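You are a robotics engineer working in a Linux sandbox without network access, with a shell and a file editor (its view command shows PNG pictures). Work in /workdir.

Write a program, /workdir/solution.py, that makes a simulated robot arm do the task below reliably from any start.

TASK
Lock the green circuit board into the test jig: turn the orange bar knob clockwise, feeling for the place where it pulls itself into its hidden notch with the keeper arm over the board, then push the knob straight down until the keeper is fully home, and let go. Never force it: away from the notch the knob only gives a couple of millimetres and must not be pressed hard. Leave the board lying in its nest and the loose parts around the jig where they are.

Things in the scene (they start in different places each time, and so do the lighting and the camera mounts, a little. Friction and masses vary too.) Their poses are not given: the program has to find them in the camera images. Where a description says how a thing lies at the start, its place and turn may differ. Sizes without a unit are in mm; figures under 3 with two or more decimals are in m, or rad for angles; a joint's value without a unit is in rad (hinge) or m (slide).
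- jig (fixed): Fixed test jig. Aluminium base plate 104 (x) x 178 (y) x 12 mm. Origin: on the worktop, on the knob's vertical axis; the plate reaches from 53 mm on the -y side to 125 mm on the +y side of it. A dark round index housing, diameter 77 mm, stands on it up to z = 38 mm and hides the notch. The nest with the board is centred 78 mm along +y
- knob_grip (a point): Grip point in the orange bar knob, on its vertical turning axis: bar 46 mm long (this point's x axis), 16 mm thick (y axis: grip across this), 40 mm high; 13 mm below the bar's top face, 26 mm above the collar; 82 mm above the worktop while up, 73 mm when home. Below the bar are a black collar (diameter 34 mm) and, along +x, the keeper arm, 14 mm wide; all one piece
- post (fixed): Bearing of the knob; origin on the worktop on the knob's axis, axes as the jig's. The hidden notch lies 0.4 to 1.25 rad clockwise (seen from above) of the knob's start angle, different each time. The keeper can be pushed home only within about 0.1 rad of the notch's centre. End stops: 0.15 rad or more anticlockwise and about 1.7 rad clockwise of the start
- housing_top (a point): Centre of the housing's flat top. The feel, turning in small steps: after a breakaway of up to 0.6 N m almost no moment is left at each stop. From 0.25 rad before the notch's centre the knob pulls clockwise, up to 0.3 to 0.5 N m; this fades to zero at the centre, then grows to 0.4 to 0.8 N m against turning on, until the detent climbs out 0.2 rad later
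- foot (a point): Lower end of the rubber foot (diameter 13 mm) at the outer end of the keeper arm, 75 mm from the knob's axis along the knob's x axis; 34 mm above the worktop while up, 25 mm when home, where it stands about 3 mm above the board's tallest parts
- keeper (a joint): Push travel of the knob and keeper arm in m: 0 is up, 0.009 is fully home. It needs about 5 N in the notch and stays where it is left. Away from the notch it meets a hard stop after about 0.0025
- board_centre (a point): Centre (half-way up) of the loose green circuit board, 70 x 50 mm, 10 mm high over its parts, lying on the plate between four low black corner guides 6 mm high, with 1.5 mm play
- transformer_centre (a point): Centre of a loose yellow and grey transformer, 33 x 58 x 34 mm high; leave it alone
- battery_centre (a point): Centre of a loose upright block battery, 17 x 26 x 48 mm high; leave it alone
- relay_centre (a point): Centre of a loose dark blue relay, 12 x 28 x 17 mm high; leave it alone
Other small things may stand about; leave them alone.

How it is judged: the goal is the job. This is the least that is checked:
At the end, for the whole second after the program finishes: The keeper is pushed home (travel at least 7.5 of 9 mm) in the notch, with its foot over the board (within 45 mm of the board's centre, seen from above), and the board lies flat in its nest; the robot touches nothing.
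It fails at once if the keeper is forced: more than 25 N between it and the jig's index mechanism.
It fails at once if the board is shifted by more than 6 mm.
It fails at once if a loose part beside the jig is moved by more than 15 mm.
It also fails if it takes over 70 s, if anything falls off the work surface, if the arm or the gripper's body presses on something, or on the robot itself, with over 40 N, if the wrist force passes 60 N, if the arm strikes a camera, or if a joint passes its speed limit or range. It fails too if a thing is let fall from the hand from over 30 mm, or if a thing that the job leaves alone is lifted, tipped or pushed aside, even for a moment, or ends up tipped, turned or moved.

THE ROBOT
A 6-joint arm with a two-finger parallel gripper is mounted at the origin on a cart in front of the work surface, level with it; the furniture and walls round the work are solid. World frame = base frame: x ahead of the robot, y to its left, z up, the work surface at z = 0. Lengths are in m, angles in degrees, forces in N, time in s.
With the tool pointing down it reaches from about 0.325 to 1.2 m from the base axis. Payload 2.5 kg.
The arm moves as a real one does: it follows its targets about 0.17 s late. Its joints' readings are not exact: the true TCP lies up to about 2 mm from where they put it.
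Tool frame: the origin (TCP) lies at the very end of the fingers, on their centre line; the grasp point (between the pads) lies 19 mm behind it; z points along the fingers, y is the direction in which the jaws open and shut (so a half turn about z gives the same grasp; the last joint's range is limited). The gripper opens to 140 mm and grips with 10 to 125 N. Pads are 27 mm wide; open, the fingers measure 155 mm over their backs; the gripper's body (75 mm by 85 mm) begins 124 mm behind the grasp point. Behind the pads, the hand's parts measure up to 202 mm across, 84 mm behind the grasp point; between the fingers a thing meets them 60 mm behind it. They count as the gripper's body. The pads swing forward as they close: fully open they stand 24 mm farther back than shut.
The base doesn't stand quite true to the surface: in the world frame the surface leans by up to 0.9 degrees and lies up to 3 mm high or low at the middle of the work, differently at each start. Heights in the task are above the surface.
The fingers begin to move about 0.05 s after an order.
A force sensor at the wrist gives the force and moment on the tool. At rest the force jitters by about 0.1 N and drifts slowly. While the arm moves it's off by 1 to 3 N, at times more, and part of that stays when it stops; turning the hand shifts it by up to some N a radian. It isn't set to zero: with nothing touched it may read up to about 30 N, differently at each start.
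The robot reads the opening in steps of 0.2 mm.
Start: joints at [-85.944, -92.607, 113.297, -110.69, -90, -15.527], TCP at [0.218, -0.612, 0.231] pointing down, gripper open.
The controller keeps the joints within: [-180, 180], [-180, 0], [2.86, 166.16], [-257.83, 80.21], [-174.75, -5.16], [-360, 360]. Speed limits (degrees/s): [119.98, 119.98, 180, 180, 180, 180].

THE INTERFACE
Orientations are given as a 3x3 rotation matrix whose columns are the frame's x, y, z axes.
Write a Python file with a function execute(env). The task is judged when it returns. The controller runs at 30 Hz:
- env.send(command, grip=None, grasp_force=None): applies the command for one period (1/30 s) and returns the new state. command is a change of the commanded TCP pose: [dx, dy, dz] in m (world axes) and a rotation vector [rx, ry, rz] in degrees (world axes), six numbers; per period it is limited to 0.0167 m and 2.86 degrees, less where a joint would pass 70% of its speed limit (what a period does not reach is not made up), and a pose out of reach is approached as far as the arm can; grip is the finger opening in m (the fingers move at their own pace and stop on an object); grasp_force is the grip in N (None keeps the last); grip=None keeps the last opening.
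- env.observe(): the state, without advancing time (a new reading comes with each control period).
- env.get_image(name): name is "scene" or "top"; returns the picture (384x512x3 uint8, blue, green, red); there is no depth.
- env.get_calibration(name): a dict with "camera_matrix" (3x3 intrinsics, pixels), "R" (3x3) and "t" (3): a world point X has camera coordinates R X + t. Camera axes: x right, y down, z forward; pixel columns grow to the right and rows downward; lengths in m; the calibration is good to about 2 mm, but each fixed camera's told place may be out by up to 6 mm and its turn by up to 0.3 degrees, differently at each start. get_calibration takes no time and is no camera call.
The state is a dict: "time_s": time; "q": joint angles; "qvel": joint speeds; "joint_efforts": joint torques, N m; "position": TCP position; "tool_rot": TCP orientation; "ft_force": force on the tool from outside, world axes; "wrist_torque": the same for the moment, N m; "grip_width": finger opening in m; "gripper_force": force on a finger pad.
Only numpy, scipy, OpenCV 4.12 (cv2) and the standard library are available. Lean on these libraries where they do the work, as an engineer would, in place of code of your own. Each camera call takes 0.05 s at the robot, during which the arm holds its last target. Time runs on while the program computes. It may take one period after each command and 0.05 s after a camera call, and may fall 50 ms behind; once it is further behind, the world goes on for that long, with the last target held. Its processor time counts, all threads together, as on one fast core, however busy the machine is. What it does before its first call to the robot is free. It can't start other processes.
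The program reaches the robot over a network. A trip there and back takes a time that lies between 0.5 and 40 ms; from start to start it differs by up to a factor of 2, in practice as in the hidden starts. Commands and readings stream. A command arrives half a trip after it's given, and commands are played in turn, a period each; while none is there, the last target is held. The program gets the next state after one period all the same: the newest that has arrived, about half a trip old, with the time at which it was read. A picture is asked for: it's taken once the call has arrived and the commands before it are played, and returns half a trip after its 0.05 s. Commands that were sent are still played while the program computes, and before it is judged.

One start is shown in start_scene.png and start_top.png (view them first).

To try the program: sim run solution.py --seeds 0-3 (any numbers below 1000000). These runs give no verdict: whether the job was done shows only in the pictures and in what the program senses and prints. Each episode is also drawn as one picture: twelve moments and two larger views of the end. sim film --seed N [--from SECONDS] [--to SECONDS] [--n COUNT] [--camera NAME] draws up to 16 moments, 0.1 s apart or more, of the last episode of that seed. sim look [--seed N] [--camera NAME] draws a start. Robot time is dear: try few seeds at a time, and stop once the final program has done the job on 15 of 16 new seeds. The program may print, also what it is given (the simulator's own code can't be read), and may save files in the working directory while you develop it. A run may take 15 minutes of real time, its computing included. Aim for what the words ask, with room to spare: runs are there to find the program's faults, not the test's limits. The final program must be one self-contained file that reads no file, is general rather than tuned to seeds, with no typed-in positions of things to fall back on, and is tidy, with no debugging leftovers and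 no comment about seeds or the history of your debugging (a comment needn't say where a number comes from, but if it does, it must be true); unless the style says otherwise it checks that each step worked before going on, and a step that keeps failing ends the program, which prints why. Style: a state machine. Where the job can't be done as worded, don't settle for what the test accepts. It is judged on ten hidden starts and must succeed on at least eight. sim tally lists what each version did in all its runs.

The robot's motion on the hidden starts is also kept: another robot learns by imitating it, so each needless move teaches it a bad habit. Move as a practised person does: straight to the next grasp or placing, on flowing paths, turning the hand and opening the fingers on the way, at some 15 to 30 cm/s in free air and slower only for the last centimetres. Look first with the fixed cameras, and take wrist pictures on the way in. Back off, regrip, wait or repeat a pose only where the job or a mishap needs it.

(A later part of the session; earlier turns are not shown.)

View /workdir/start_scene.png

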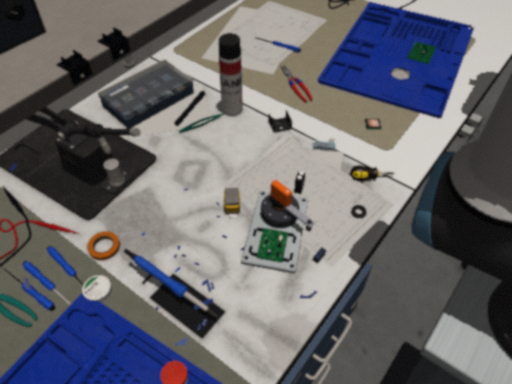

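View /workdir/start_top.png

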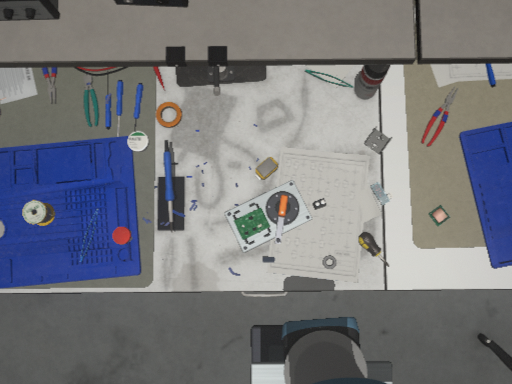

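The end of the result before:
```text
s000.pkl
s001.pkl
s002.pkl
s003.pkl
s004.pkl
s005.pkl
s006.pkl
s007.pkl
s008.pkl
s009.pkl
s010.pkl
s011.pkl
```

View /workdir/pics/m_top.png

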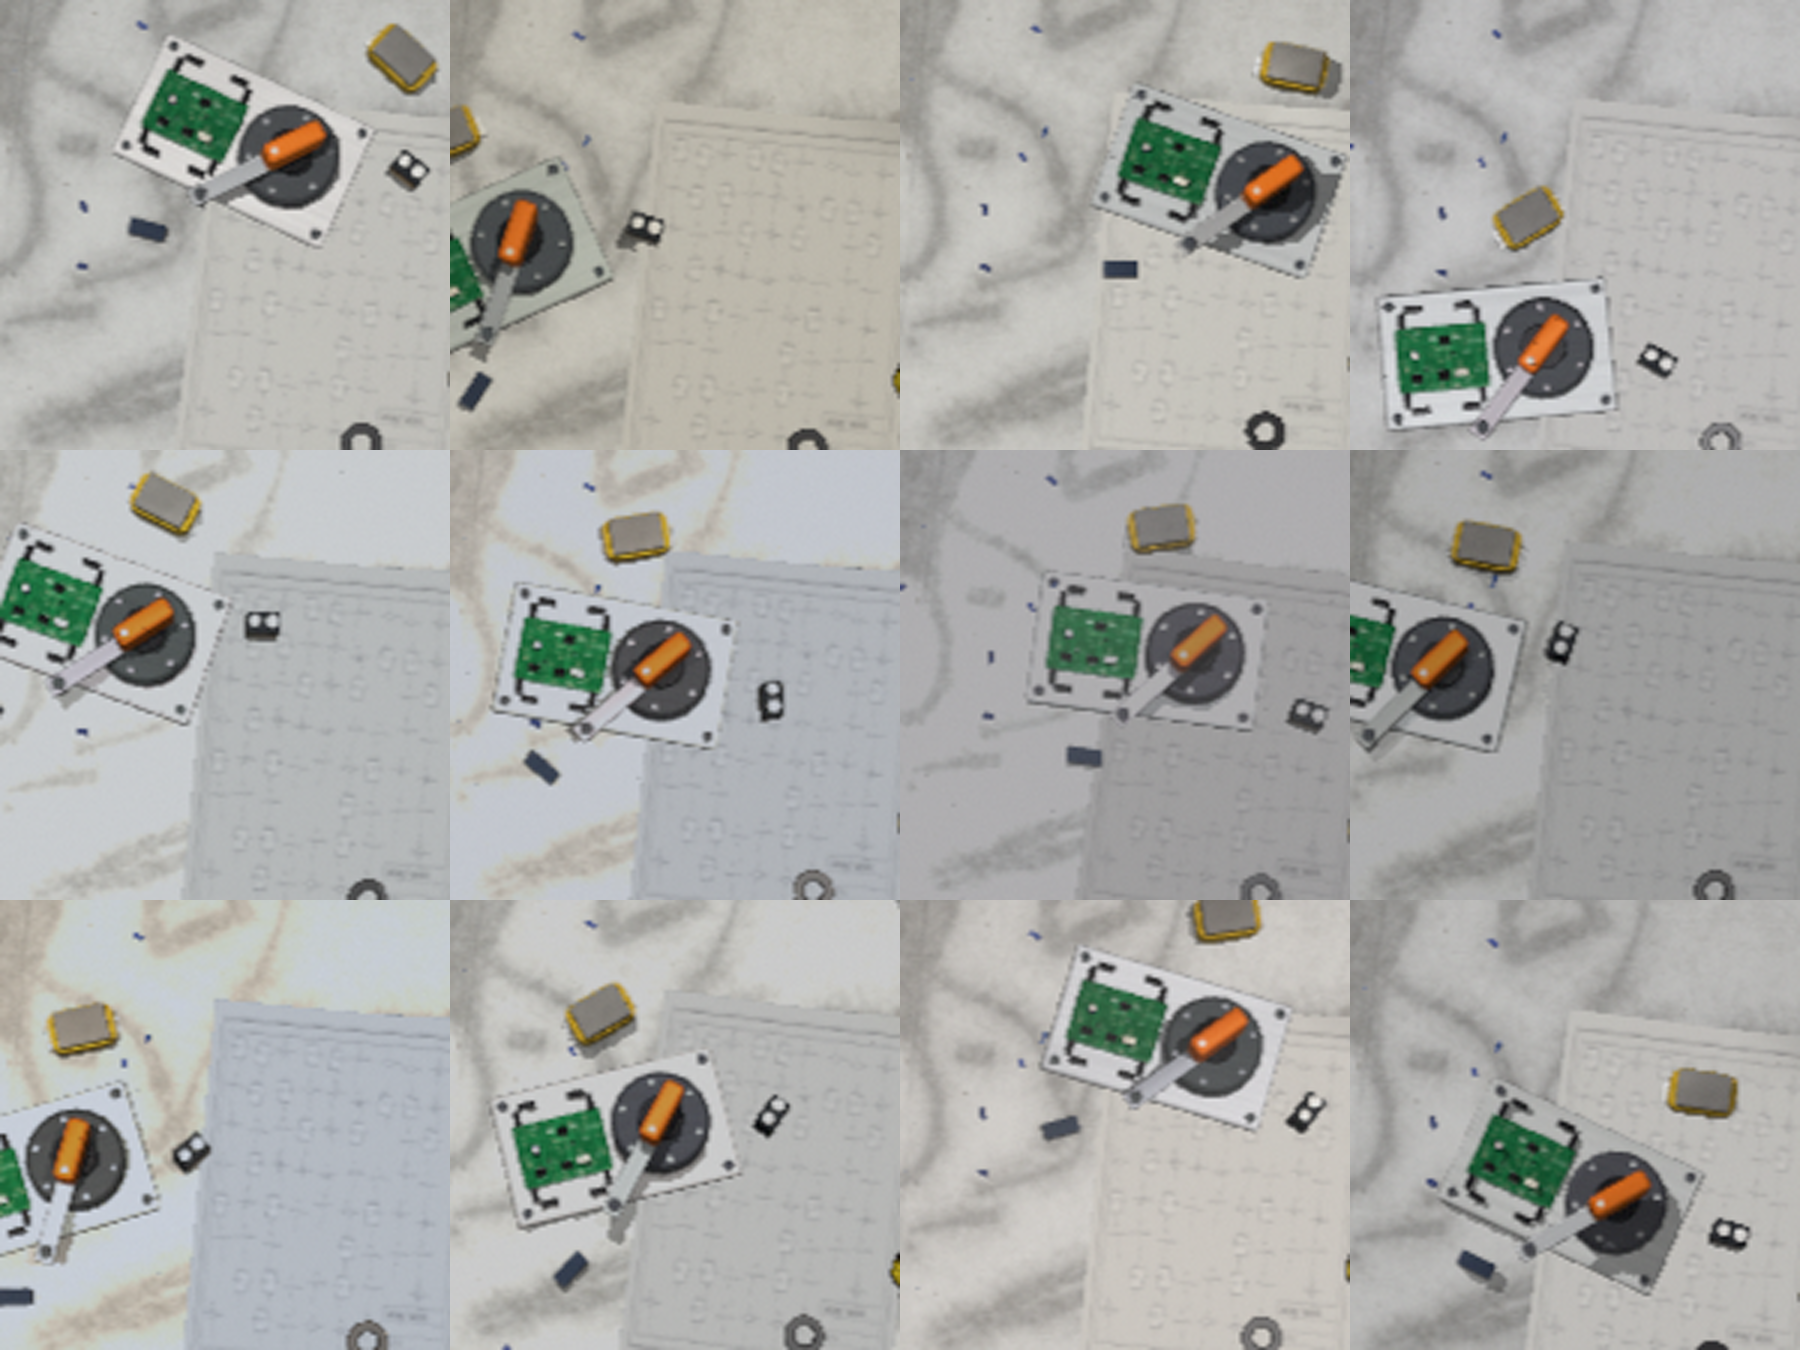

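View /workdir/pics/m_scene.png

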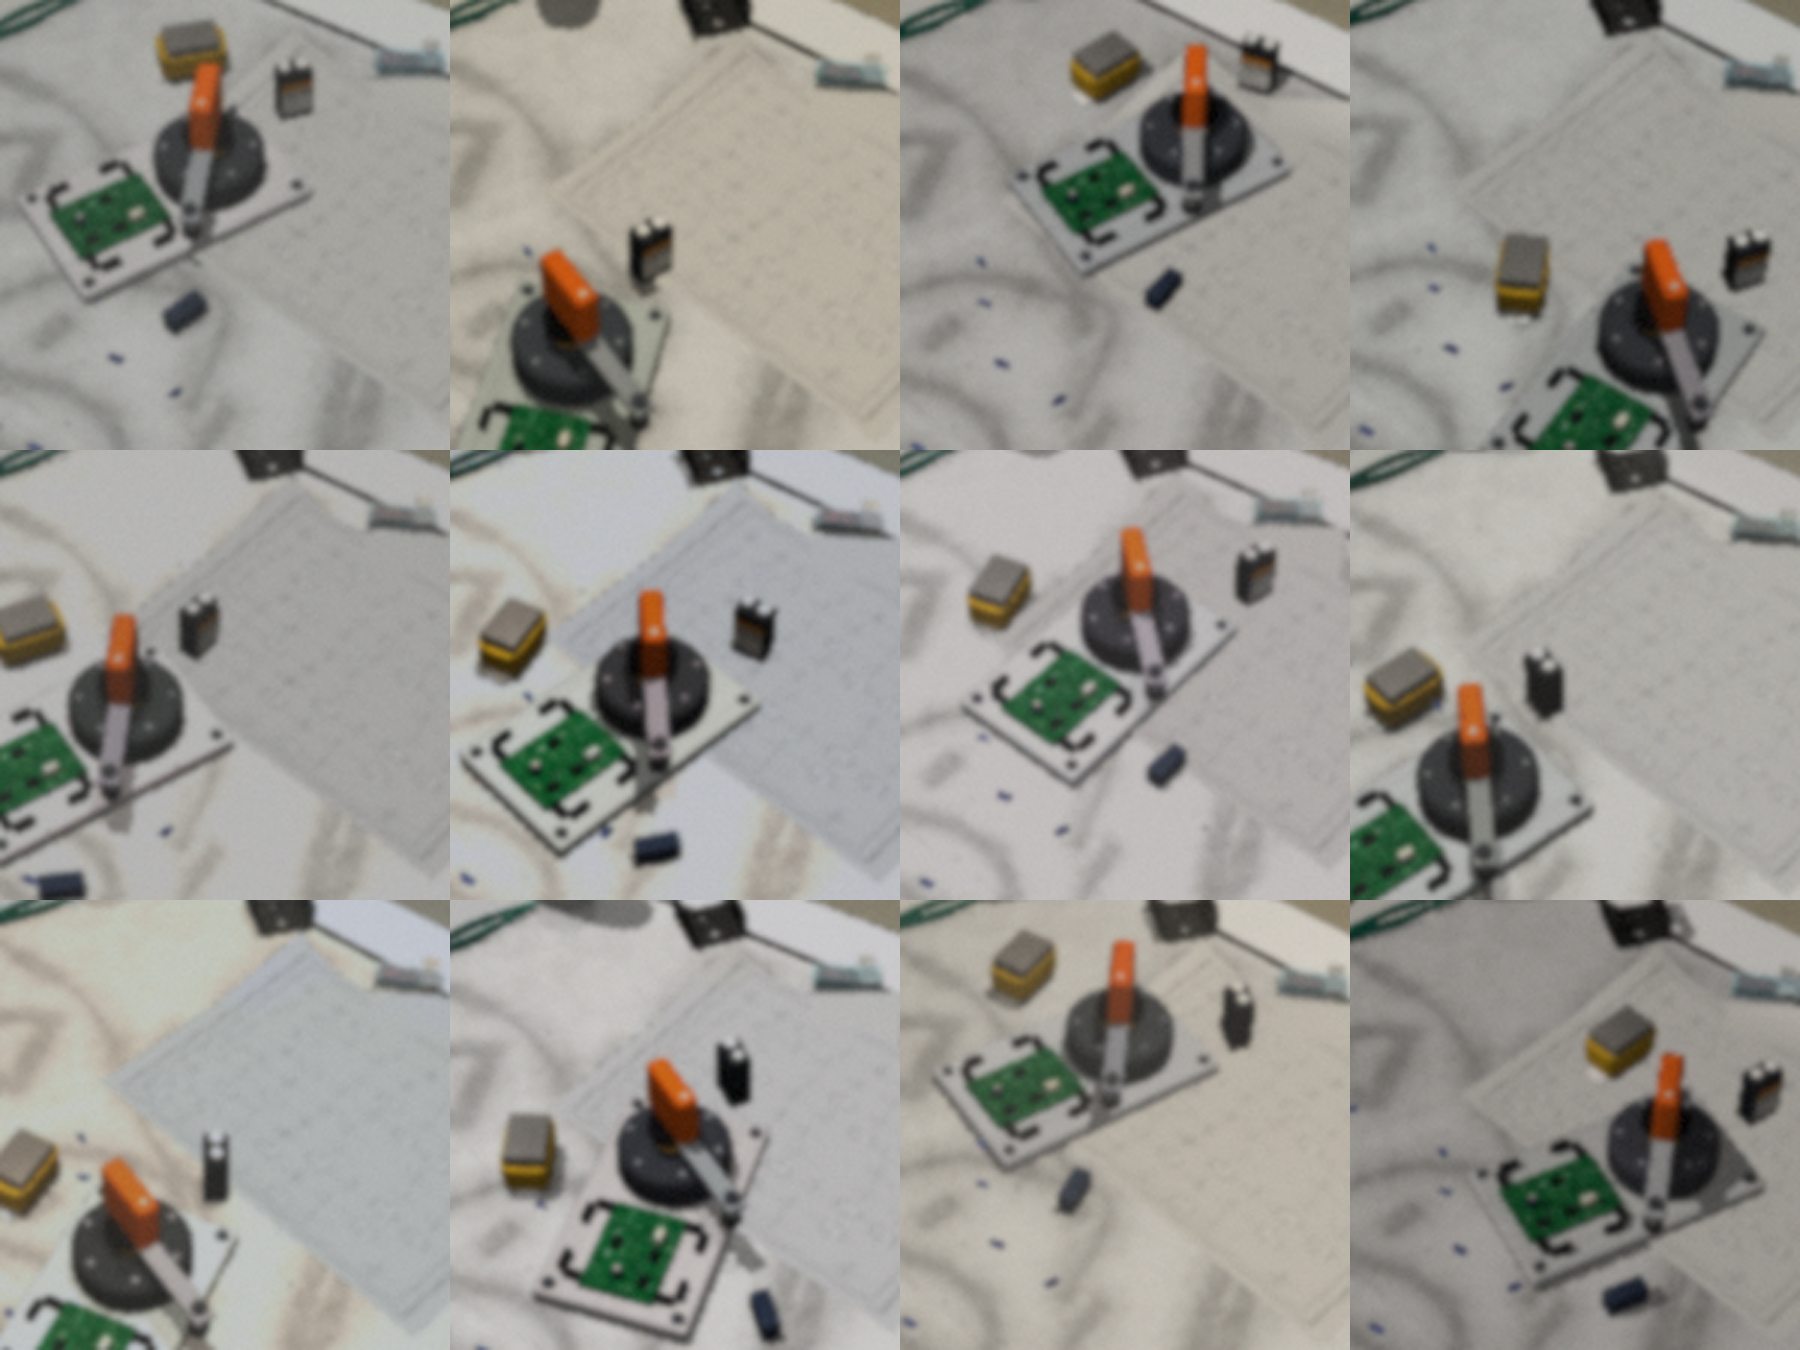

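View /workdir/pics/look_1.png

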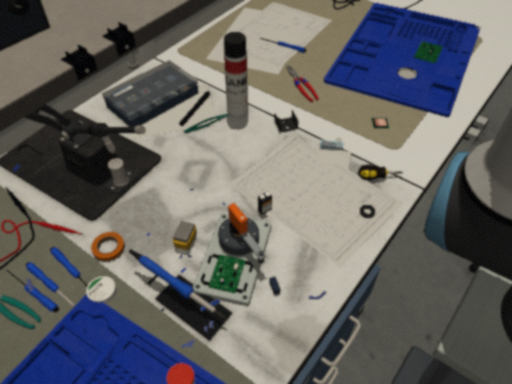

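```bash
cd /workdir; cat > vis.py <<'E'
import itertools
import cv2
import numpy as np
from scipy.optimize import least_squares
from scipy.spatial.transform import Rotation

BAR_SIZE = np.array([0.046, 0.016, 0.040])
BAR_TOP = 0.095
BAR_MID = BAR_TOP - BAR_SIZE[2] / 2
BOARD_Z = 0.015
BOARD_AREA = 0.070 * 0.050
BOARD_OFFSET = 0.078

def yaw_matrix(yaw):
    return Rotation.from_rotvec([0, 0, yaw]).as_matrix()

class View:
    def __init__(self, image, calibration):
        self.hsv = cv2.cvtColor(image, cv2.COLOR_BGR2HSV)
        self.K, self.R, self.t = (np.asarray(calibration[k], float) for k in ("camera_matrix", "R", "t"))
        self.eye = -self.R.T @ self.t
    def project(self, points):
        p = (np.asarray(points) @ self.R.T + self.t) @ self.K.T
        return p[..., :2] / p[..., 2:]
    def on_plane(self, pixel, z):
        ray = self.R.T @ np.linalg.solve(self.K, [*pixel, 1.0])
        return self.eye + ray * (z - self.eye[2]) / ray[2]
    def pixel_size(self, point):
        return (self.R @ point + self.t)[2] / self.K[0, 0]
    def blobs(self, low, high):
        mask = cv2.inRange(self.hsv, low, high)
        contours, _ = cv2.findContours(mask, cv2.RETR_EXTERNAL, cv2.CHAIN_APPROX_SIMPLE)
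        return [cv2.moments(cv2.convexHull(c)) for c in contours if cv2.contourArea(c) > 30]
E
cat > t1.py <<'E'
import pickle,glob,cv2,numpy as np
from vis import *
rows=[]
for f in sorted(glob.glob('data/s*.pkl')):
    d=pickle.load(open(f,'rb'))
    top=View(d['top'],d['top_c']); sc=View(d['scene'],d['scene_c'])
    print(f,top.eye.round(2),sc.eye.round(2))
    T=[]
    for v in (top,sc):
      for nm,lo,hi,z in (('o',(4,130,60),(20,255,255),.085),('g',(55,90,35),(85,255,255),.015)):
        o=[]
        for m in v.blobs(lo,hi):
            c=np.array([m['m10'],m['m01']])/m['m00']; P=v.on_plane(c,z)
            o.append((*(P[:2]*1000).round().astype(int).tolist(),int(m['m00']*v.pixel_size(P)**2*1e6)))
            if nm=='o' and abs(P[0]-.55)<.1 and abs(P[1]-.08)<.12: cc=c.astype(int)
        print('  ',nm,o)
      im=cv2.cvtColor(v.hsv,cv2.COLOR_HSV2BGR); mk=cv2.inRange(v.hsv,(4,130,60),(20,255,255))
      s=np.s_[cc[1]-22:cc[1]+23,cc[0]-22:cc[0]+23]
      a=cv2.resize(im[s],None,fx=6,fy=6,interpolation=0); b=cv2.resize(mk[s],None,fx=6,fy=6,interpolation=0)
      cv2.drawContours(a,cv2.findContours(b,0,1)[0],-1,(255,255,0),1); T.append(a)
    rows.append(np.hstack(T))
cv2.imwrite('pics/t.png',np.vstack([np.hstack(rows[i:i+3]) for i in range(0,12,3)]))
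E
python3 t1.py
```

View /workdir/pics/t.png

```text
data/s000.pkl [0.38 0.12 1.39] [0.19 0.55 0.74]
   o [(443, 438, 1013), (595, 34, 894), (711, 337, 2371)]
   g [(630, 105, 3229)]
   o [(667, 368, 1911), (590, 34, 1357)]
   g [(621, 104, 2111), (499, -599, 2313)]
data/s001.pkl [0.39 0.12 1.38] [0.21 0.58 0.74]
   o [(435, 442, 1039), (532, 197, 808), (701, 343, 2406)]
   g [(502, 269, 3262), (738, 546, 821), (741, 529, 824)]
   o [(669, 377, 1931), (532, 200, 1098)]
   g [(732, 543, 723), (740, 527, 823), (506, 266, 2838), (511, -598, 2371)]
data/s002.pkl [0.36 0.1  1.41] [0.18 0.55 0.75]
   o [(443, 438, 1025), (564, -26, 793), (711, 338, 2389)]
   g [(593, 46, 3211)]
   o [(664, 377, 1953), (548, -7, 736)]
   g [(582, 57, 2277), (501, -576, 2301)]
data/s003.pkl [0.36 0.1  1.4 ] [0.18 0.56 0.74]
   o [(448, 107, 690), (705, 332, 2330)]
   g [(443, 185, 3138)]
   o [(670, 374, 1926), (444, 122, 979)]
   g [(444, 195, 2740), (511, -602, 2399)]
data/s004.pkl [0.39 0.12 1.38] [0.2  0.58 0.77]
   o [(435, 437, 1037), (575, 142, 837), (701, 337, 2328)]
   g [(604, 214, 3183)]
   o [(670, 374, 1908), (631, 170, 283), (577, 146, 739)]
   g [(608, 214, 2423), (514, -621, 2431)]
data/s005.pkl [0.35 0.1  1.4 ] [0.19 0.57 0.74]
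   o [(438, 435, 1045), (545, 91, 805), (704, 335, 2368)]
   g [(561, 168, 3146)]
   o [(673, 374, 1891), (546, 99, 733)]
   g [(566, 170, 2529), (513, -596, 2200)]
data/s006.pkl [0.38 0.09 1.41] [0.21 0.58 0.77]
   o [(562, 29, 662), (707, 335, 2312)]
   g [(569, 107, 3141)]
   o [(678, 375, 1968), (561, 38, 774)]
   g [(574, 110, 2290), (517, -612, 2267)]
data/s007.pkl [0.37 0.11 1.38] [0.17 0.55 0.74]
   o [(441, 433, 686), (547, 180, 721), (708, 339, 2395)]
   g [(568, 257, 3205)]
   o [(664, 372, 1843), (536, 187, 773)]
   g [(561, 259, 2549), (498, -587, 1951)]
data/s008.pkl [0.36 0.13 1.4 ] [0.17 0.58 0.76]
   o [(437, 435, 1057), (519, 196, 803), (704, 335, 2357)]
   g [(499, 271, 3260)]
   o [(673, 373, 1908), (520, 202, 1025), (579, 232, 533)]
   g [(744, 525, 788), (504, 274, 2672), (517, -616, 2065)]
data/s009.pkl [0.36 0.12 1.4 ] [0.19 0.59 0.74]
   o [(445, 438, 988), (544, 93, 773), (711, 338, 2317)]
   g [(525, 168, 3216)]
   o [(662, 380, 1929), (528, 103, 1011)]
   g [(514, 172, 2541), (506, -604, 2232)]
data/s010.pkl [0.38 0.11 1.41] [0.18 0.57 0.74]
   o [(601, 12, 836), (707, 339, 2322)]
   g [(626, 86, 3059)]
   o [(670, 376, 1884), (651, 58, 530), (595, 20, 735)]
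   g [(716, 543, 266), (733, 526, 518), (626, 87, 1892), (506, -600, 2345)]
data/s011.pkl [0.35 0.12 1.37] [0.17 0.58 0.75]
   o [(485, 51, 787), (694, 335, 2331)]
   g [(517, 121, 3177)]
   o [(660, 375, 1906), (483, 62, 774)]
   g [(520, 125, 2478), (808, 14, 213), (507, -611, 2423)]
```

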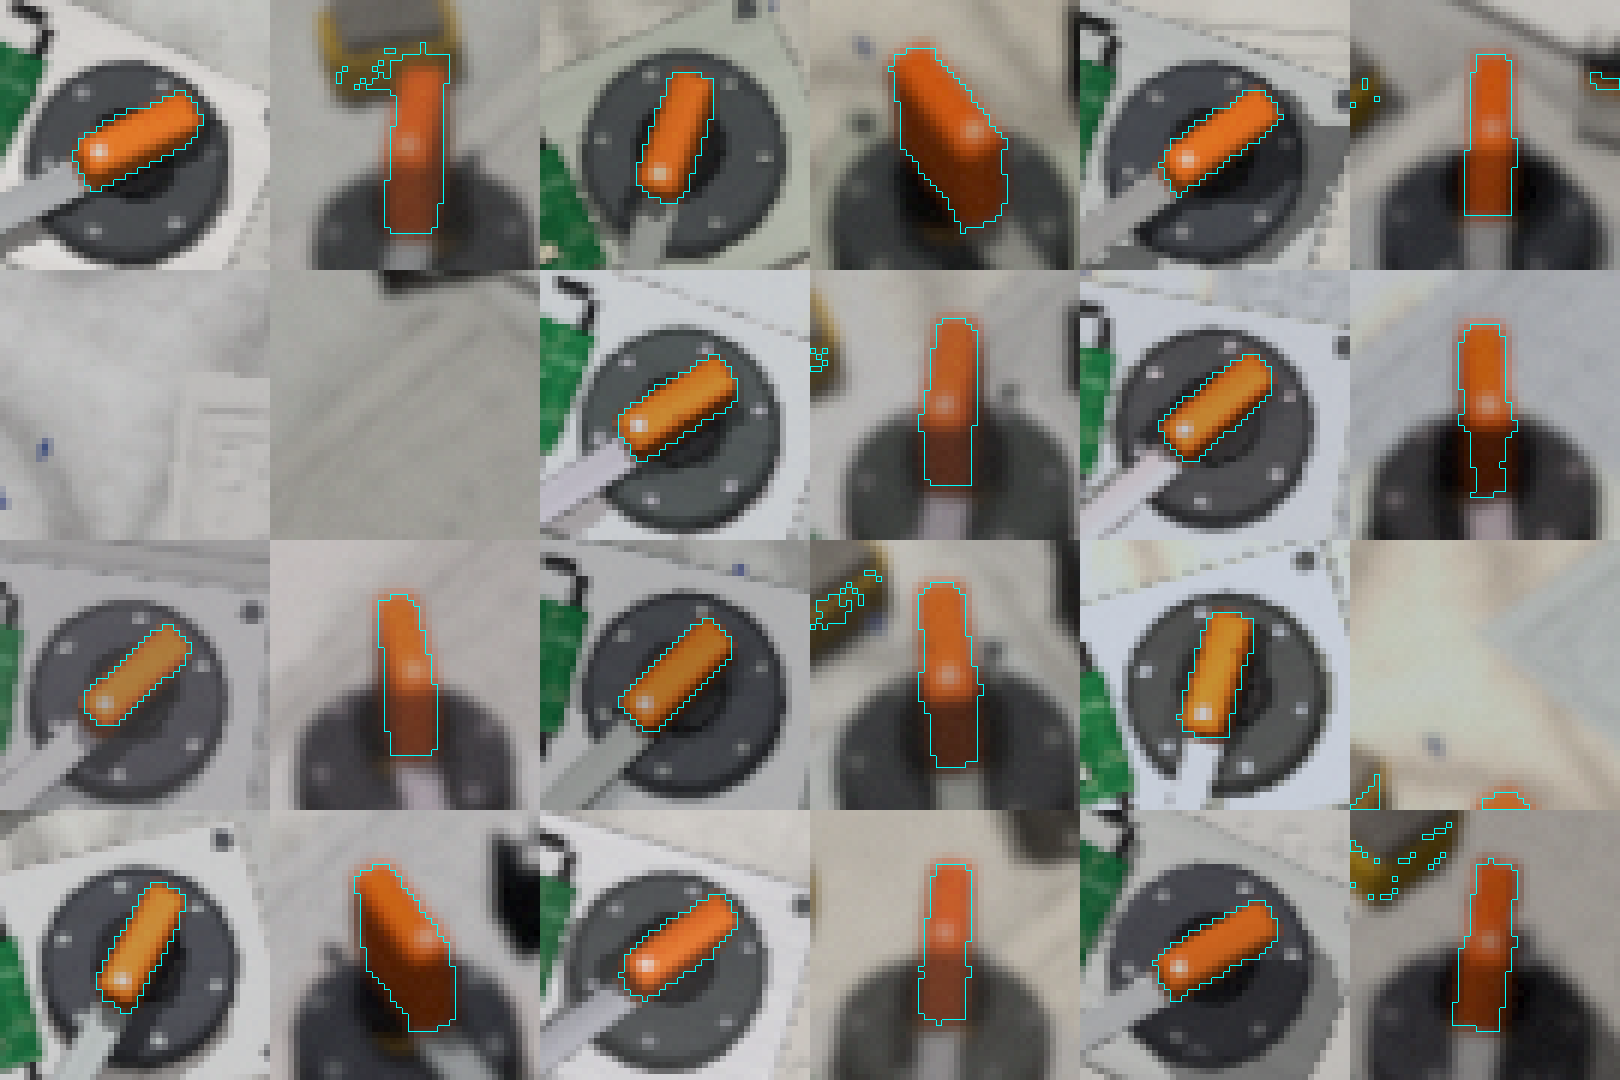

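```bash
cd /workdir; cat > vis.py <<'E'
import itertools

import cv2
import numpy as np
from scipy.interpolate import BPoly
from scipy.optimize import least_squares
from scipy.spatial.transform import Rotation

DT = 1 / 30
BAR_SIZE = np.array([0.046, 0.016, 0.040])
BAR_MID_Z = 0.075
BOARD_Z = 0.015
BOARD_AREA = 0.070 * 0.050
BOARD_OFFSET = 0.078
ORANGE_TOP = ((3, 120, 60), (23, 255, 255))
ORANGE_SCENE = ((2, 125, 30), (16, 255, 255))
GREEN = ((50, 80, 30), (90, 255, 255))

class StepFailed(Exception):
    pass

def wrap(angle, period=2 * np.pi):
    return (angle + period / 2) % period - period / 2

def about_z(angle):
    return Rotation.from_rotvec([0.0, 0.0, angle])

def outline_shape(outline):
    """Centroid (pixels), long-axis angle and area of the convex hull of some pixels."""
    m = cv2.moments(cv2.convexHull(np.asarray(outline, np.float32)))
    centre = np.array([m["m10"], m["m01"]]) / m["m00"]
    return centre, 0.5 * np.arctan2(2 * m["mu11"], m["mu20"] - m["mu02"]), m["m00"]

class View:
    """One picture from a fixed camera, with its calibration."""

    def __init__(self, image, calibration):
        self.hsv = cv2.cvtColor(image, cv2.COLOR_BGR2HSV)
        self.K, self.R, self.t = (np.asarray(calibration[k], float) for k in ("camera_matrix", "R", "t"))
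        self.eye = -self.R.T @ self.t

    def project(self, points):
        p = (points @ self.R.T + self.t) @ self.K.T
        return p[..., :2] / p[..., 2:]

    def on_plane(self, pixel, z):
        ray = self.R.T @ np.linalg.solve(self.K, [*pixel, 1.0])
        return self.eye + ray * (z - self.eye[2]) / ray[2]

    def pixel_size(self, point):
        return (self.R @ point + self.t)[2] / self.K[0, 0]

    def blobs(self, colour):
        mask = cv2.morphologyEx(cv2.inRange(self.hsv, *colour), cv2.MORPH_OPEN, np.ones((3, 3), np.uint8))
        outlines, _ = cv2.findContours(mask, cv2.RETR_EXTERNAL, cv2.CHAIN_APPROX_SIMPLE)
        return [outline_shape(c) for c in outlines if cv2.contourArea(c) > 40]

    def bar_shape(self, centre, yaw):
        corners = np.array(list(itertools.product((-0.5, 0.5), repeat=3))) * BAR_SIZE
        return outline_shape(self.project(centre + about_z(yaw).apply(corners)))

def find_jig(top, scene):
    pairs = []
    for bar, board in itertools.product(top.blobs(ORANGE_TOP), top.blobs(GREEN)):
        knob_at, board_at = top.on_plane(bar[0], BAR_MID_Z), top.on_plane(board[0], BOARD_Z)
        gap = abs(np.linalg.norm((board_at - knob_at)[:2]) - BOARD_OFFSET)
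        bar_share = bar[2] * top.pixel_size(knob_at) ** 2 / (BAR_SIZE[0] * BAR_SIZE[1])
        board_share = board[2] * top.pixel_size(board_at) ** 2 / BOARD_AREA
        if gap < 0.015 and 0.5 < bar_share < 1.8 and 0.5 < board_share < 1.4:
            pairs.append((gap, bar, knob_at, board_at))
    if not pairs:
        raise StepFailed("no orange knob beside a green board in the top picture")
    _, bar, knob_at, board_at = min(pairs, key=lambda pair: pair[0])
    along = top.on_plane(bar[0] + [np.cos(bar[1]), np.sin(bar[1])], BAR_MID_Z) - knob_at
    yaw = np.arctan2(along[1], along[0])
    sightings = [(top, bar, 0.004)]
    centre, _, area = scene.bar_shape(knob_at, yaw)
    for blob in scene.blobs(ORANGE_SCENE):
        if np.linalg.norm(blob[0] - centre) * scene.pixel_size(knob_at) < 0.025 and 0.6 < blob[2] / area < 1.3:
            sightings.append((scene, blob, 0.004))
            print('  scene share %.2f'%(blob[2]/area), 'ang %.1f'%np.degrees(wrap(blob[1]-_,np.pi)))

    def residuals(x):
        out = [(x[2] - BAR_MID_Z) / 0.002, wrap(top.bar_shape(x[:3], x[3])[1] - bar[1], np.pi) / 0.02]
        for view, blob, sigma in sightings:
            out.extend((view.bar_shape(x[:3], x[3])[0] - blob[0]) * view.pixel_size(knob_at) / sigma)
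        return out

    fit = least_squares(lambda x: residuals(x-1), 1+np.r_[knob_at, yaw], diff_step=1e-3, max_nfev=6)
    x=fit.x-1
    print('  top only',(knob_at*1000).round(1),'%.1f'%np.degrees(yaw),'fit',(x[:3]*1000).round(1),'%.1f'%np.degrees(x[3]),fit.fun.round(1))
    to_board = board_at - knob_at
    return x[:3], x[3], np.arctan2(to_board[1], to_board[0])
E
cat > t1.py <<'E'
import pickle,glob,time
from vis import *
for f in sorted(glob.glob('data/s*.pkl')):
    d=pickle.load(open(f,'rb')); t=time.time()
    top=View(d['top'],d['top_c']); sc=View(d['scene'],d['scene_c'])
    p,y,b=find_jig(top,sc); print(f,'to board %.2f'%((y-b)%np.pi),'%.3f s'%(time.time()-t))
E
python3 t1.py
cp vis.py exp.py; cat >> exp.py <<'E'

import pickle
def execute(env):
    log=[]
    s=env.observe()
    top=View(env.get_image('top'),env.get_calibration('top')); sc=View(env.get_image('scene'),env.get_calibration('scene'))
    k,yaw,b=find_jig(top,sc)
    p=s['position'].copy(); R=Rotation.from_matrix(s['tool_rot']); y0=np.arctan2(s['tool_rot'][1,0],s['tool_rot'][0,0])
    yc=y0; ph='reach'
    def go(pn,yn,grip=None,f=None):
        nonlocal p,yc,s
        s=env.send([*(pn-p),0,0,np.degrees(yn-yc)],grip,f); p=np.array(pn); yc=yn
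        log.append(dict(s,cmd=p.copy(),cy=yc,ph=ph))
    yaw=y0+wrap(yaw-y0,np.pi)
    g=np.array([k[0],k[1],k[2]-0.075+0.066]); pre=g+[0,0,.05]
    B=BPoly(np.array([p,p+0.4*(pre-p)*[1,1,0],pre+[0,0,.12],pre])[:,None,:],[0,1])
    u=np.linspace(0,1,200); P=np.vstack([B(u),np.linspace(pre,g,30)[1:]]); L=np.r_[0,np.cumsum(np.linalg.norm(np.diff(P,axis=0),axis=1))]
    d=0;v=0
    while d<L[-1]:
        v=min(v+0.6*DT,0.29,0.01+np.sqrt(2*0.2*(L[-1]-d))); d=min(d+v*DT,L[-1]); a=min(d/(L[-1]-.1),1); a=a*a*(3-2*a)
        go(np.array([np.interp(d,L,P[:,i]) for i in range(3)]),y0+a*(yaw-y0),0.14-a*0.095,10)
    ph='settle'
    for i in range(15): go(p,yc)
    f0=np.mean([l['ft_force'] for l in log[-4:]],0)
    def comply(gain=0.0006):
        f=s['ft_force']-f0; n=np.linalg.norm(f); return p+np.clip(gain*f*max(0,1-1/max(n,1e-6)),-.01,.01)*DT
    ph='close'; w=.045
    for i in range(60):
        w=max(w-.02*DT,0.0); go(comply(),yc,w,10)
    ph='squeeze'
    for i in range(30): go(comply(),yc,0,min(10+3*i,60))
    ph='turn'
    while yaw-yc<1.45:
        go(comply(),yc-0.3*DT)
        if np.linalg.norm(s['ft_force']-f0)>20: break
    ph='stop'
    for i in range(20): go(comply(),yc)
    ph='open'
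    for i in range(20): go(p,yc,.045)
    print('b',(yaw-b)%np.pi,'g',g,'end',p)
    pickle.dump(log,open('data/log_%d.pkl'%int(k[0]*1000),'wb'))
E
sim run exp.py --seeds 0-1; ls data pics; python3 -c "import matplotlib"
```

```text
  scene share 0.86 ang 2.4
  top only [597.5  32.3  75. ] -59.0 fit [593.7  30.5  75. ] -60.5 [-0.  -0.   0.5  0.9 -1.  -0.1]
data/s000.pkl to board 0.94 0.019 s
  scene share 0.78 ang 6.6
  top only [533.1 198.   75. ] -17.8 fit [534.2 197.   75.3] -18.6 [ 0.1 -0.   0.2 -0.4  0.1  0.5]
data/s001.pkl to board 0.83 0.009 s
  scene share 0.85 ang 1.5
  top only [566.  -27.6  75. ] -54.8 fit [561.3 -23.5  73.8] -55.8 [-0.6 -0.  -1.   1.2 -0.3 -2. ]
data/s002.pkl to board 0.94 0.008 s
  scene share 0.81 ang -1.9
  top only [450.4 106.7  75. ] -42.0 fit [449.7 110.6  74.3] -42.3 [-0.3  0.  -0.9  0.1  0.5 -1.1]
data/s003.pkl to board 0.74 0.006 s
  scene share 0.70 ang 0.4
  top only [576.6 141.   75. ] -56.5 fit [578.8 140.9  75.3] -57.4 [ 0.1  0.   0.  -0.6  0.5  0.6]
data/s004.pkl to board 0.92 0.006 s
  scene share 0.78 ang 0.7
  top only [546.9  91.4  75. ] -49.5 fit [548.5  92.4  75. ] -50.6 [ 0.   0.  -0.2 -0.5  0.5  0.1]
data/s005.pkl to board 0.87 0.006 s
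  scene share 0.67 ang 0.0
  top only [565.8  26.5  75. ] -47.7 fit [566.3  28.1  74.8] -48.7 [-0.1  0.  -0.4 -0.2  0.4 -0.3]
data/s006.pkl to board 0.77 0.005 s
  scene share 0.79 ang 4.7
  top only [550.  179.7  75. ] -41.6 fit [546.2 180.1  74.6] -42.5 [-0.2 -0.  -0.1  0.9 -0.6 -0.8]
data/s007.pkl to board 1.05 0.006 s
  scene share 0.69 ang 4.3
  top only [520.8 195.7  75. ] -14.7 fit [522.4 196.3  75.1] -15.5 [ 0.  -0.  -0.2 -0.5  0.5  0.2]
data/s008.pkl to board 1.02 0.005 s
  scene share 0.73 ang 2.7
  top only [546.1  92.7  75. ] -26.9 fit [540.2  93.1  74.4] -27.4 [-0.3  0.  -0.1  1.4 -1.1 -1.1]
data/s009.pkl to board 0.82 0.005 s
  scene share 0.78 ang 1.6
  top only [603.1  10.4  75. ] -53.1 fit [602.4  11.1  74.8] -54.5 [-0.1  0.  -0.1  0.1  0.  -0.3]
data/s010.pkl to board 0.91 0.006 s
  scene share 0.86 ang 0.7
  top only [486.9  49.5  75. ] -57.7 fit [487.3  52.   74.6] -58.4 [-0.2  0.  -0.6 -0.2  0.5 -0.5]
data/s011.pkl to board 0.95 0.005 s
seed 0: ran (14.81 s)
  peaks (forces smoothed over 0.04 s; joint_speed as a share of its limit): {'wrist_N': 6.92, 'joint_speed': 0.29}
  printed:
      scene share 0.84 ang 2.2
      top only [597.7  31.9  75. ] -60.0 fit [593.7  30.3  74.9] -61.5 [-0.  -0.   0.4  0.9 -1.  -0.2]
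    b 0.9181370863605762 g [0.59370923 0.0303256  0.06591889] end [0.59093698 0.03158442 0.06686639]
seed 1: ran (15.21 s)
  peaks (forces smoothed over 0.04 s; joint_speed as a share of its limit): {'wrist_N': 19.74, 'joint_speed': 0.34}
  printed:
      scene share 0.78 ang 6.4
      top only [533.1 198.   75. ] -17.8 fit [534.1 197.   75.3] -18.6 [ 0.1 -0.   0.2 -0.4  0.1  0.5]
    b 0.8310994204796796 g [0.53414501 0.19699434 0.06628563] end [0.53854991 0.19552416 0.06656825]
seed 0 drawn, picture: /workdir/pics/film_16_0.png
seed 1 drawn, picture: /workdir/pics/film_16_1.png
2 run
data:
log_534.pkl
log_593.pkl
s000.pkl
s001.pkl
s002.pkl
s003.pkl
s004.pkl
s005.pkl
s006.pkl
s007.pkl
s008.pkl
s009.pkl
s010.pkl
s011.pkl

pics:
film_16_0.png
film_16_1.png
look_1.png
look_2.png
m_scene.png
m_top.png
t.png
Traceback (most recent call last):
  File "<string>", line 1, in <module>
    import matplotlib
ModuleNotFoundError: No module named 'matplotlib'
```

```bash
cd /workdir; cat > plot.py <<'E'
import pickle,sys,cv2,numpy as np
def panel(t,Y,name,ph,W=900,H=200):
    im=np.full((H,W,3),255,np.uint8); Y=np.array(Y).reshape(len(t),-1); lo,hi=Y.min(),Y.max()+1e-9
    X=50+(t-t[0])/(t[-1]-t[0])*(W-60); fy=lambda y:H-15-(y-lo)/(hi-lo)*(H-30)
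    for v in np.linspace(lo,hi,5): cv2.line(im,(50,int(fy(v))),(W,int(fy(v))),(225,)*3); cv2.putText(im,'%.2f'%v,(0,int(fy(v))+4),0,.4,(0,0,0))
    if lo<0<hi: cv2.line(im,(50,int(fy(0))),(W,int(fy(0))),(120,)*3)
    for i in range(1,len(t)):
        if ph[i]!=ph[i-1]: cv2.line(im,(int(X[i]),0),(int(X[i]),H),(180,)*3); cv2.putText(im,'%s %.1f'%(ph[i],t[i]),(int(X[i]),H-2),0,.35,(0,0,0))
    for j in range(Y.shape[1]): cv2.polylines(im,[np.c_[X,fy(Y[:,j])].astype(np.int32)],False,[(0,0,220),(0,160,0),(220,0,0),(0,0,0)][j],1,cv2.LINE_AA)
    cv2.putText(im,name,(60,12),0,.45,(0,0,0)); return im
cols=[]
for f in sys.argv[1:]:
    L=pickle.load(open(f,'rb')); i0=[i for i,l in enumerate(L) if l['ph']!='reach'][0]; L0=L[i0+5]; L=L[i0-20:]
    A=lambda k:np.array([l[k] for l in L]); t=A('time_s'); ph=A('ph'); R=A('tool_rot'); yaw=np.unwrap(np.arctan2(R[:,1,0],R[:,0,0]))
    cols.append(np.vstack([panel(t,A('ft_force')-L0['ft_force'],f+' F',ph),panel(t,A('wrist_torque')[:,:2]-L0['wrist_torque'][:2],'Txy',ph),panel(t,A('wrist_torque')[:,2]-L0['wrist_torque'][2],'Tz',ph),panel(t,np.clip((A('position')-L0['position'])*1e3,-14,14),'pos',ph),panel(t,np.c_[yaw[20]-yaw,yaw[20]-A('cy')],'turn',ph),panel(t,np.c_[A('grip_width')*1e3,A('gripper_force')],'grip',ph)]))
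cv2.imwrite('pics/p.png',np.hstack(cols))
E
python3 plot.py data/log_593.pkl data/log_534.pkl
```

View /workdir/pics/p.png

View /workdir/pics/film_16_1.png

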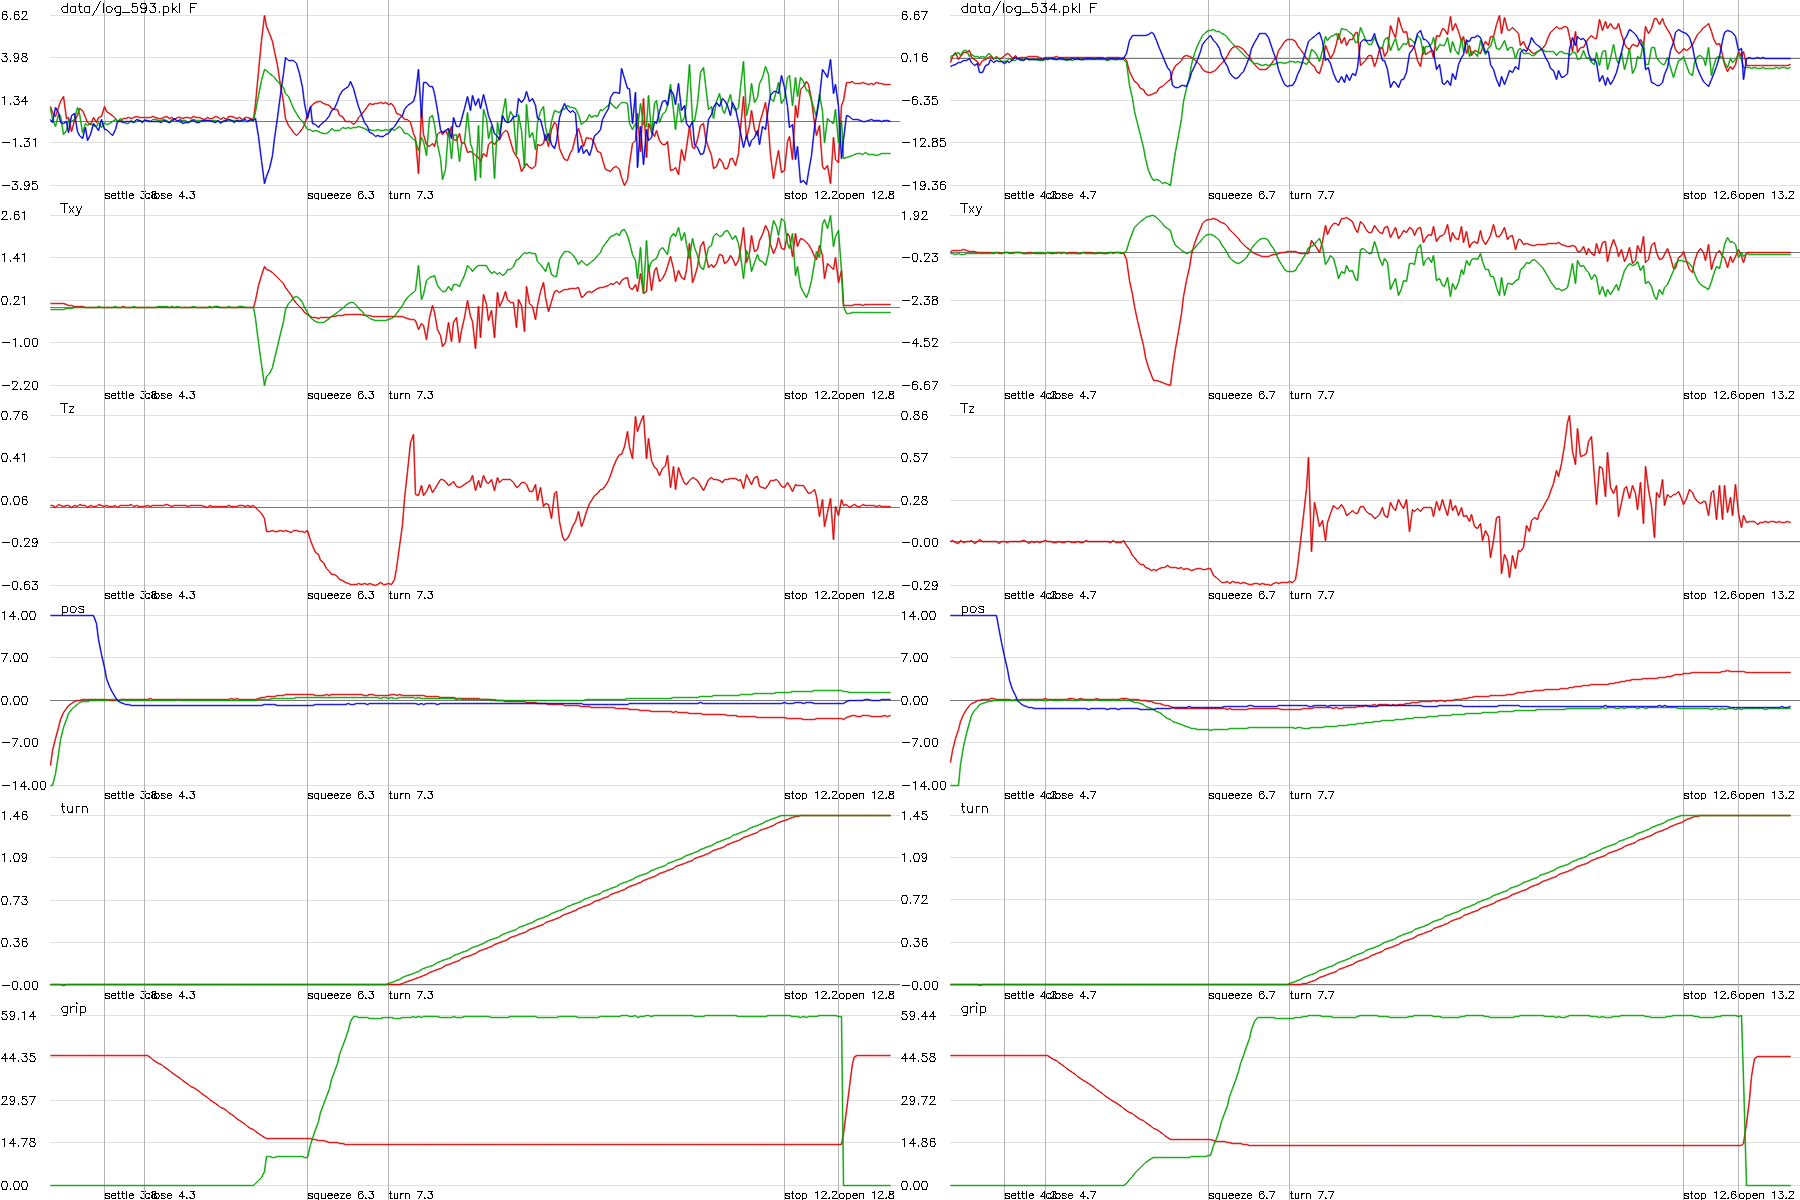

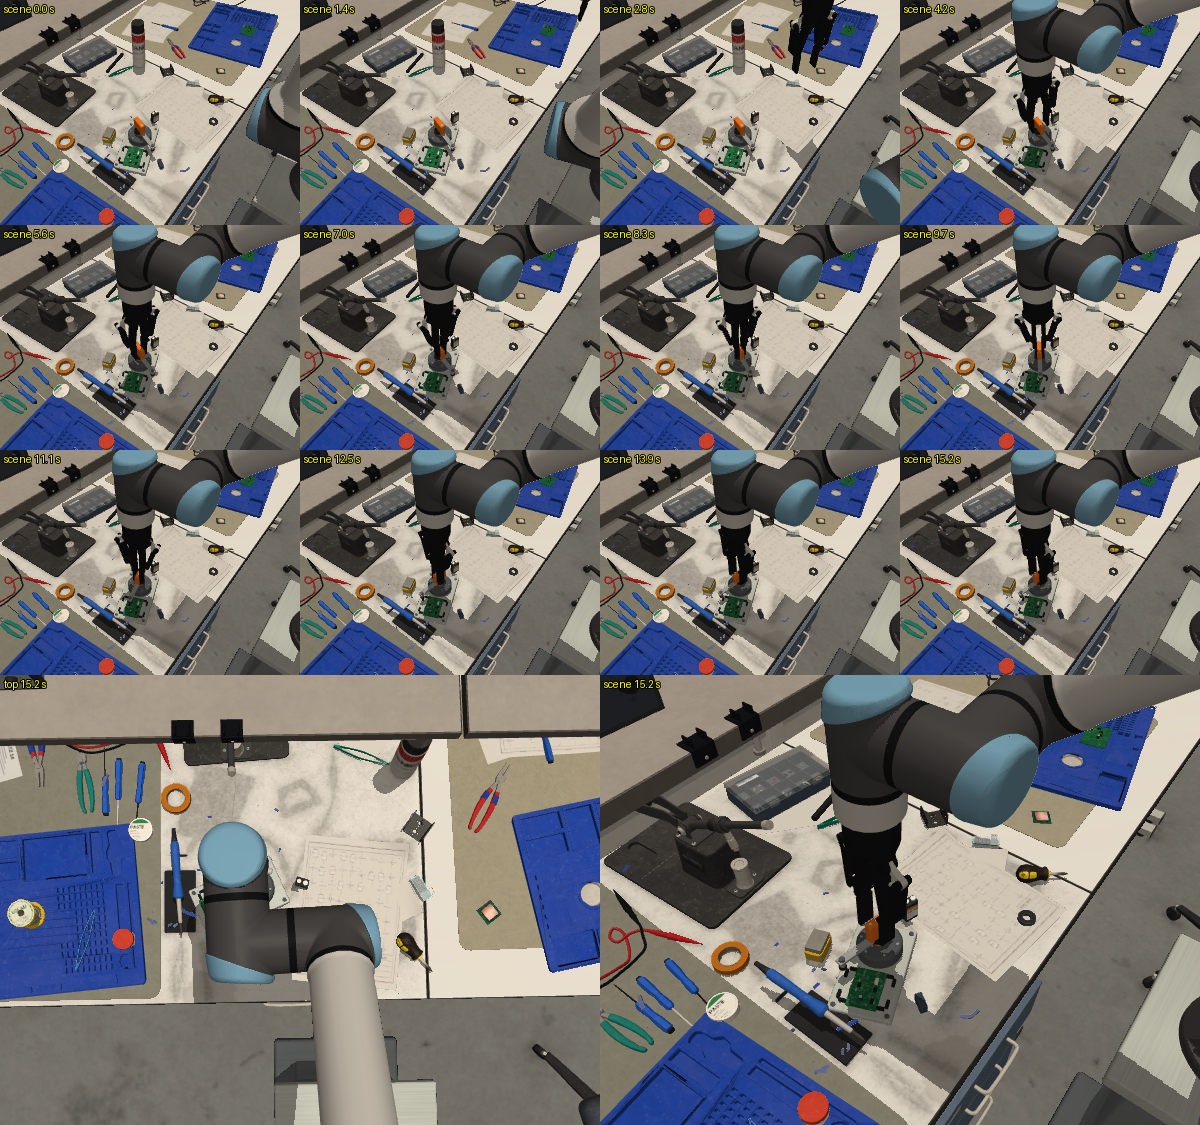

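```bash
cd /workdir; python3 - <<'E'
import pickle,numpy as np
np.set_printoptions(precision=2,suppress=True,linewidth=200)
for f in ('593','534'):
    L=pickle.load(open(f'data/log_{f}.pkl','rb')); A=lambda k:np.array([l[k] for l in L]); ph=A('ph'); R=A('tool_rot'); yaw=np.unwrap(np.arctan2(R[:,1,0],R[:,0,0]))
    i0=np.where(ph=='close')[0][0]; T=A('wrist_torque')-A('wrist_torque')[i0]; F=A('ft_force')-A('ft_force')[i0]; a=yaw[i0]-yaw
    m=np.where(ph=='turn')[0]
    print(' '.join('%.2f:%.2f'%(a[i:i+2].mean(),T[i:i+2,2].mean()) for i in m[::2]))
    print('stop',T[ph=='stop',2]); print('open',T[-1],F[-1])
    print('z',A('position')[i0-20:i0:2]*1e3-A('cmd')[i0-1]*1e3)
    print('reach T', np.abs(T[20:i0]).max(0), T[i0-25:i0:4],F[i0-25:i0:4])
    print(np.diff(A('time_s'))[:10])
E
```

```text
0.00:-0.63 0.00:-0.55 0.01:-0.23 0.02:0.18 0.04:0.56 0.06:0.10 0.08:0.13 0.10:0.15 0.12:0.13 0.14:0.20 0.16:0.22 0.18:0.18 0.20:0.19 0.22:0.16 0.24:0.19 0.26:0.23 0.28:0.18 0.30:0.21 0.32:0.19 0.34:0.18 0.36:0.22 0.38:0.22 0.40:0.22 0.42:0.18 0.44:0.18 0.46:0.19 0.48:0.13 0.50:0.12 0.52:0.08 0.54:0.03 0.56:0.00 0.58:0.00 0.60:-0.26 0.62:-0.23 0.64:-0.14 0.66:-0.10 0.68:-0.08 0.70:0.04 0.72:0.10 0.74:0.14 0.76:0.20 0.78:0.29 0.80:0.41 0.82:0.46 0.84:0.55 0.86:0.57 0.88:0.65 0.90:0.57 0.92:0.47 0.94:0.32 0.96:0.28 0.98:0.38 1.00:0.24 1.02:0.23 1.04:0.22 1.06:0.20 1.08:0.24 1.10:0.20 1.12:0.15 1.14:0.23 1.16:0.22 1.18:0.21 1.20:0.23 1.22:0.23 1.24:0.22 1.26:0.19 1.28:0.24 1.30:0.21 1.32:0.20 1.34:0.15 1.36:0.20 1.38:0.22 1.40:0.19
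stop [ 0.15  0.2   0.18  0.13  0.18  0.17  0.17  0.17  0.14  0.11  0.12  0.14  0.08 -0.08  0.06 -0.16 -0.05  0.07 -0.27 -0.  ]
open [ 0.07 -0.15  0.  ] [ 2.06 -2.08 -0.03]
z [[-0.02 -0.11 19.58]
 [-0.03 -0.09 13.48]
 [-0.07 -0.02  8.41]
 [-0.09  0.    4.53]
 [-0.12  0.01  2.14]
 [-0.12  0.    0.95]
 [-0.07  0.    0.42]
 [-0.04 -0.02  0.17]
 [ 0.   -0.03  0.09]
 [ 0.02 -0.03  0.06]]
reach T [0.12 0.07 0.03] [[ 0.02 -0.01  0.  ]
 [-0.01 -0.   -0.  ]
 [-0.01  0.01  0.02]
 [-0.01 -0.    0.  ]
 [ 0.   -0.    0.01]
 [ 0.01 -0.    0.02]
 [-0.    0.   -0.  ]] [[ 0.12  0.74 -0.65]
 [-0.31 -0.34 -1.25]
 [ 0.02 -0.17 -0.6 ]
 [ 0.27 -0.24 -0.7 ]
 [-0.19  0.09 -0.06]
 [-0.08 -0.07 -0.05]
 [ 0.   -0.09 -0.1 ]]
[0.03 0.03 0.03 0.03 0.03 0.03 0.03 0.03 0.03 0.03]
0.00:-0.28 0.00:-0.22 0.01:0.08 0.02:0.46 0.04:0.10 0.05:0.15 0.07:0.07 0.09:0.15 0.11:0.23 0.13:0.23 0.15:0.19 0.17:0.19 0.19:0.19 0.21:0.23 0.23:0.20 0.25:0.16 0.27:0.17 0.29:0.20 0.31:0.21 0.33:0.21 0.35:0.26 0.37:0.25 0.39:0.14 0.41:0.21 0.43:0.21 0.45:0.23 0.47:0.20 0.49:0.24 0.51:0.26 0.53:0.23 0.55:0.22 0.57:0.20 0.59:0.17 0.61:0.16 0.63:0.09 0.65:0.06 0.67:0.05 0.69:-0.06 0.71:0.16 0.73:-0.16 0.75:-0.19 0.77:-0.14 0.79:-0.07 0.81:0.03 0.83:0.10 0.85:0.15 0.87:0.21 0.89:0.28 0.91:0.36 0.93:0.46 0.95:0.59 0.97:0.83 0.99:0.56 1.01:0.67 1.03:0.59 1.05:0.70 1.07:0.33 1.09:0.50 1.11:0.45 1.13:0.34 1.15:0.27 1.17:0.31 1.19:0.33 1.21:0.35 1.23:0.31 1.25:0.31 1.27:0.29 1.29:0.18 1.31:0.36 1.33:0.28 1.35:0.31 1.37:0.33 1.39:0.27
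stop [0.25 0.29 0.35 0.33 0.3  0.27 0.25 0.27 0.27 0.17 0.33 0.34 0.14 0.38 0.14 0.38 0.19 0.29 0.17 0.38]
open [ 0.01 -0.07  0.13] [-1.11 -1.15  0.04]
z [[ 0.07 -0.17 23.31]
 [-0.01 -0.09 16.58]
 [-0.07 -0.03 10.95]
 [-0.08 -0.03  6.45]
 [-0.17 -0.01  3.19]
 [-0.16  0.    1.46]
 [-0.12  0.01  0.64]
 [-0.08  0.    0.27]
 [-0.05  0.    0.13]
 [-0.02  0.    0.09]]
reach T [0.15 0.06 0.08] [[ 0.03 -0.01 -0.  ]
 [ 0.02 -0.01 -0.01]
 [ 0.    0.   -0.01]
 [-0.01  0.   -0.01]
 [ 0.    0.01 -0.  ]
 [ 0.01  0.   -0.  ]
 [ 0.    0.01 -0.01]] [[-0.64  0.49 -0.75]
 [-0.06  0.96 -0.85]
 [-0.13  0.19 -0.34]
 [ 0.46  0.21 -0.6 ]
 [-0.   -0.04 -0.08]
 [ 0.13  0.06 -0.08]
 [-0.06 -0.05 -0.01]]
[0.03 0.03 0.03 0.03 0.03 0.03 0.03 0.03 0.03 0.03]
```

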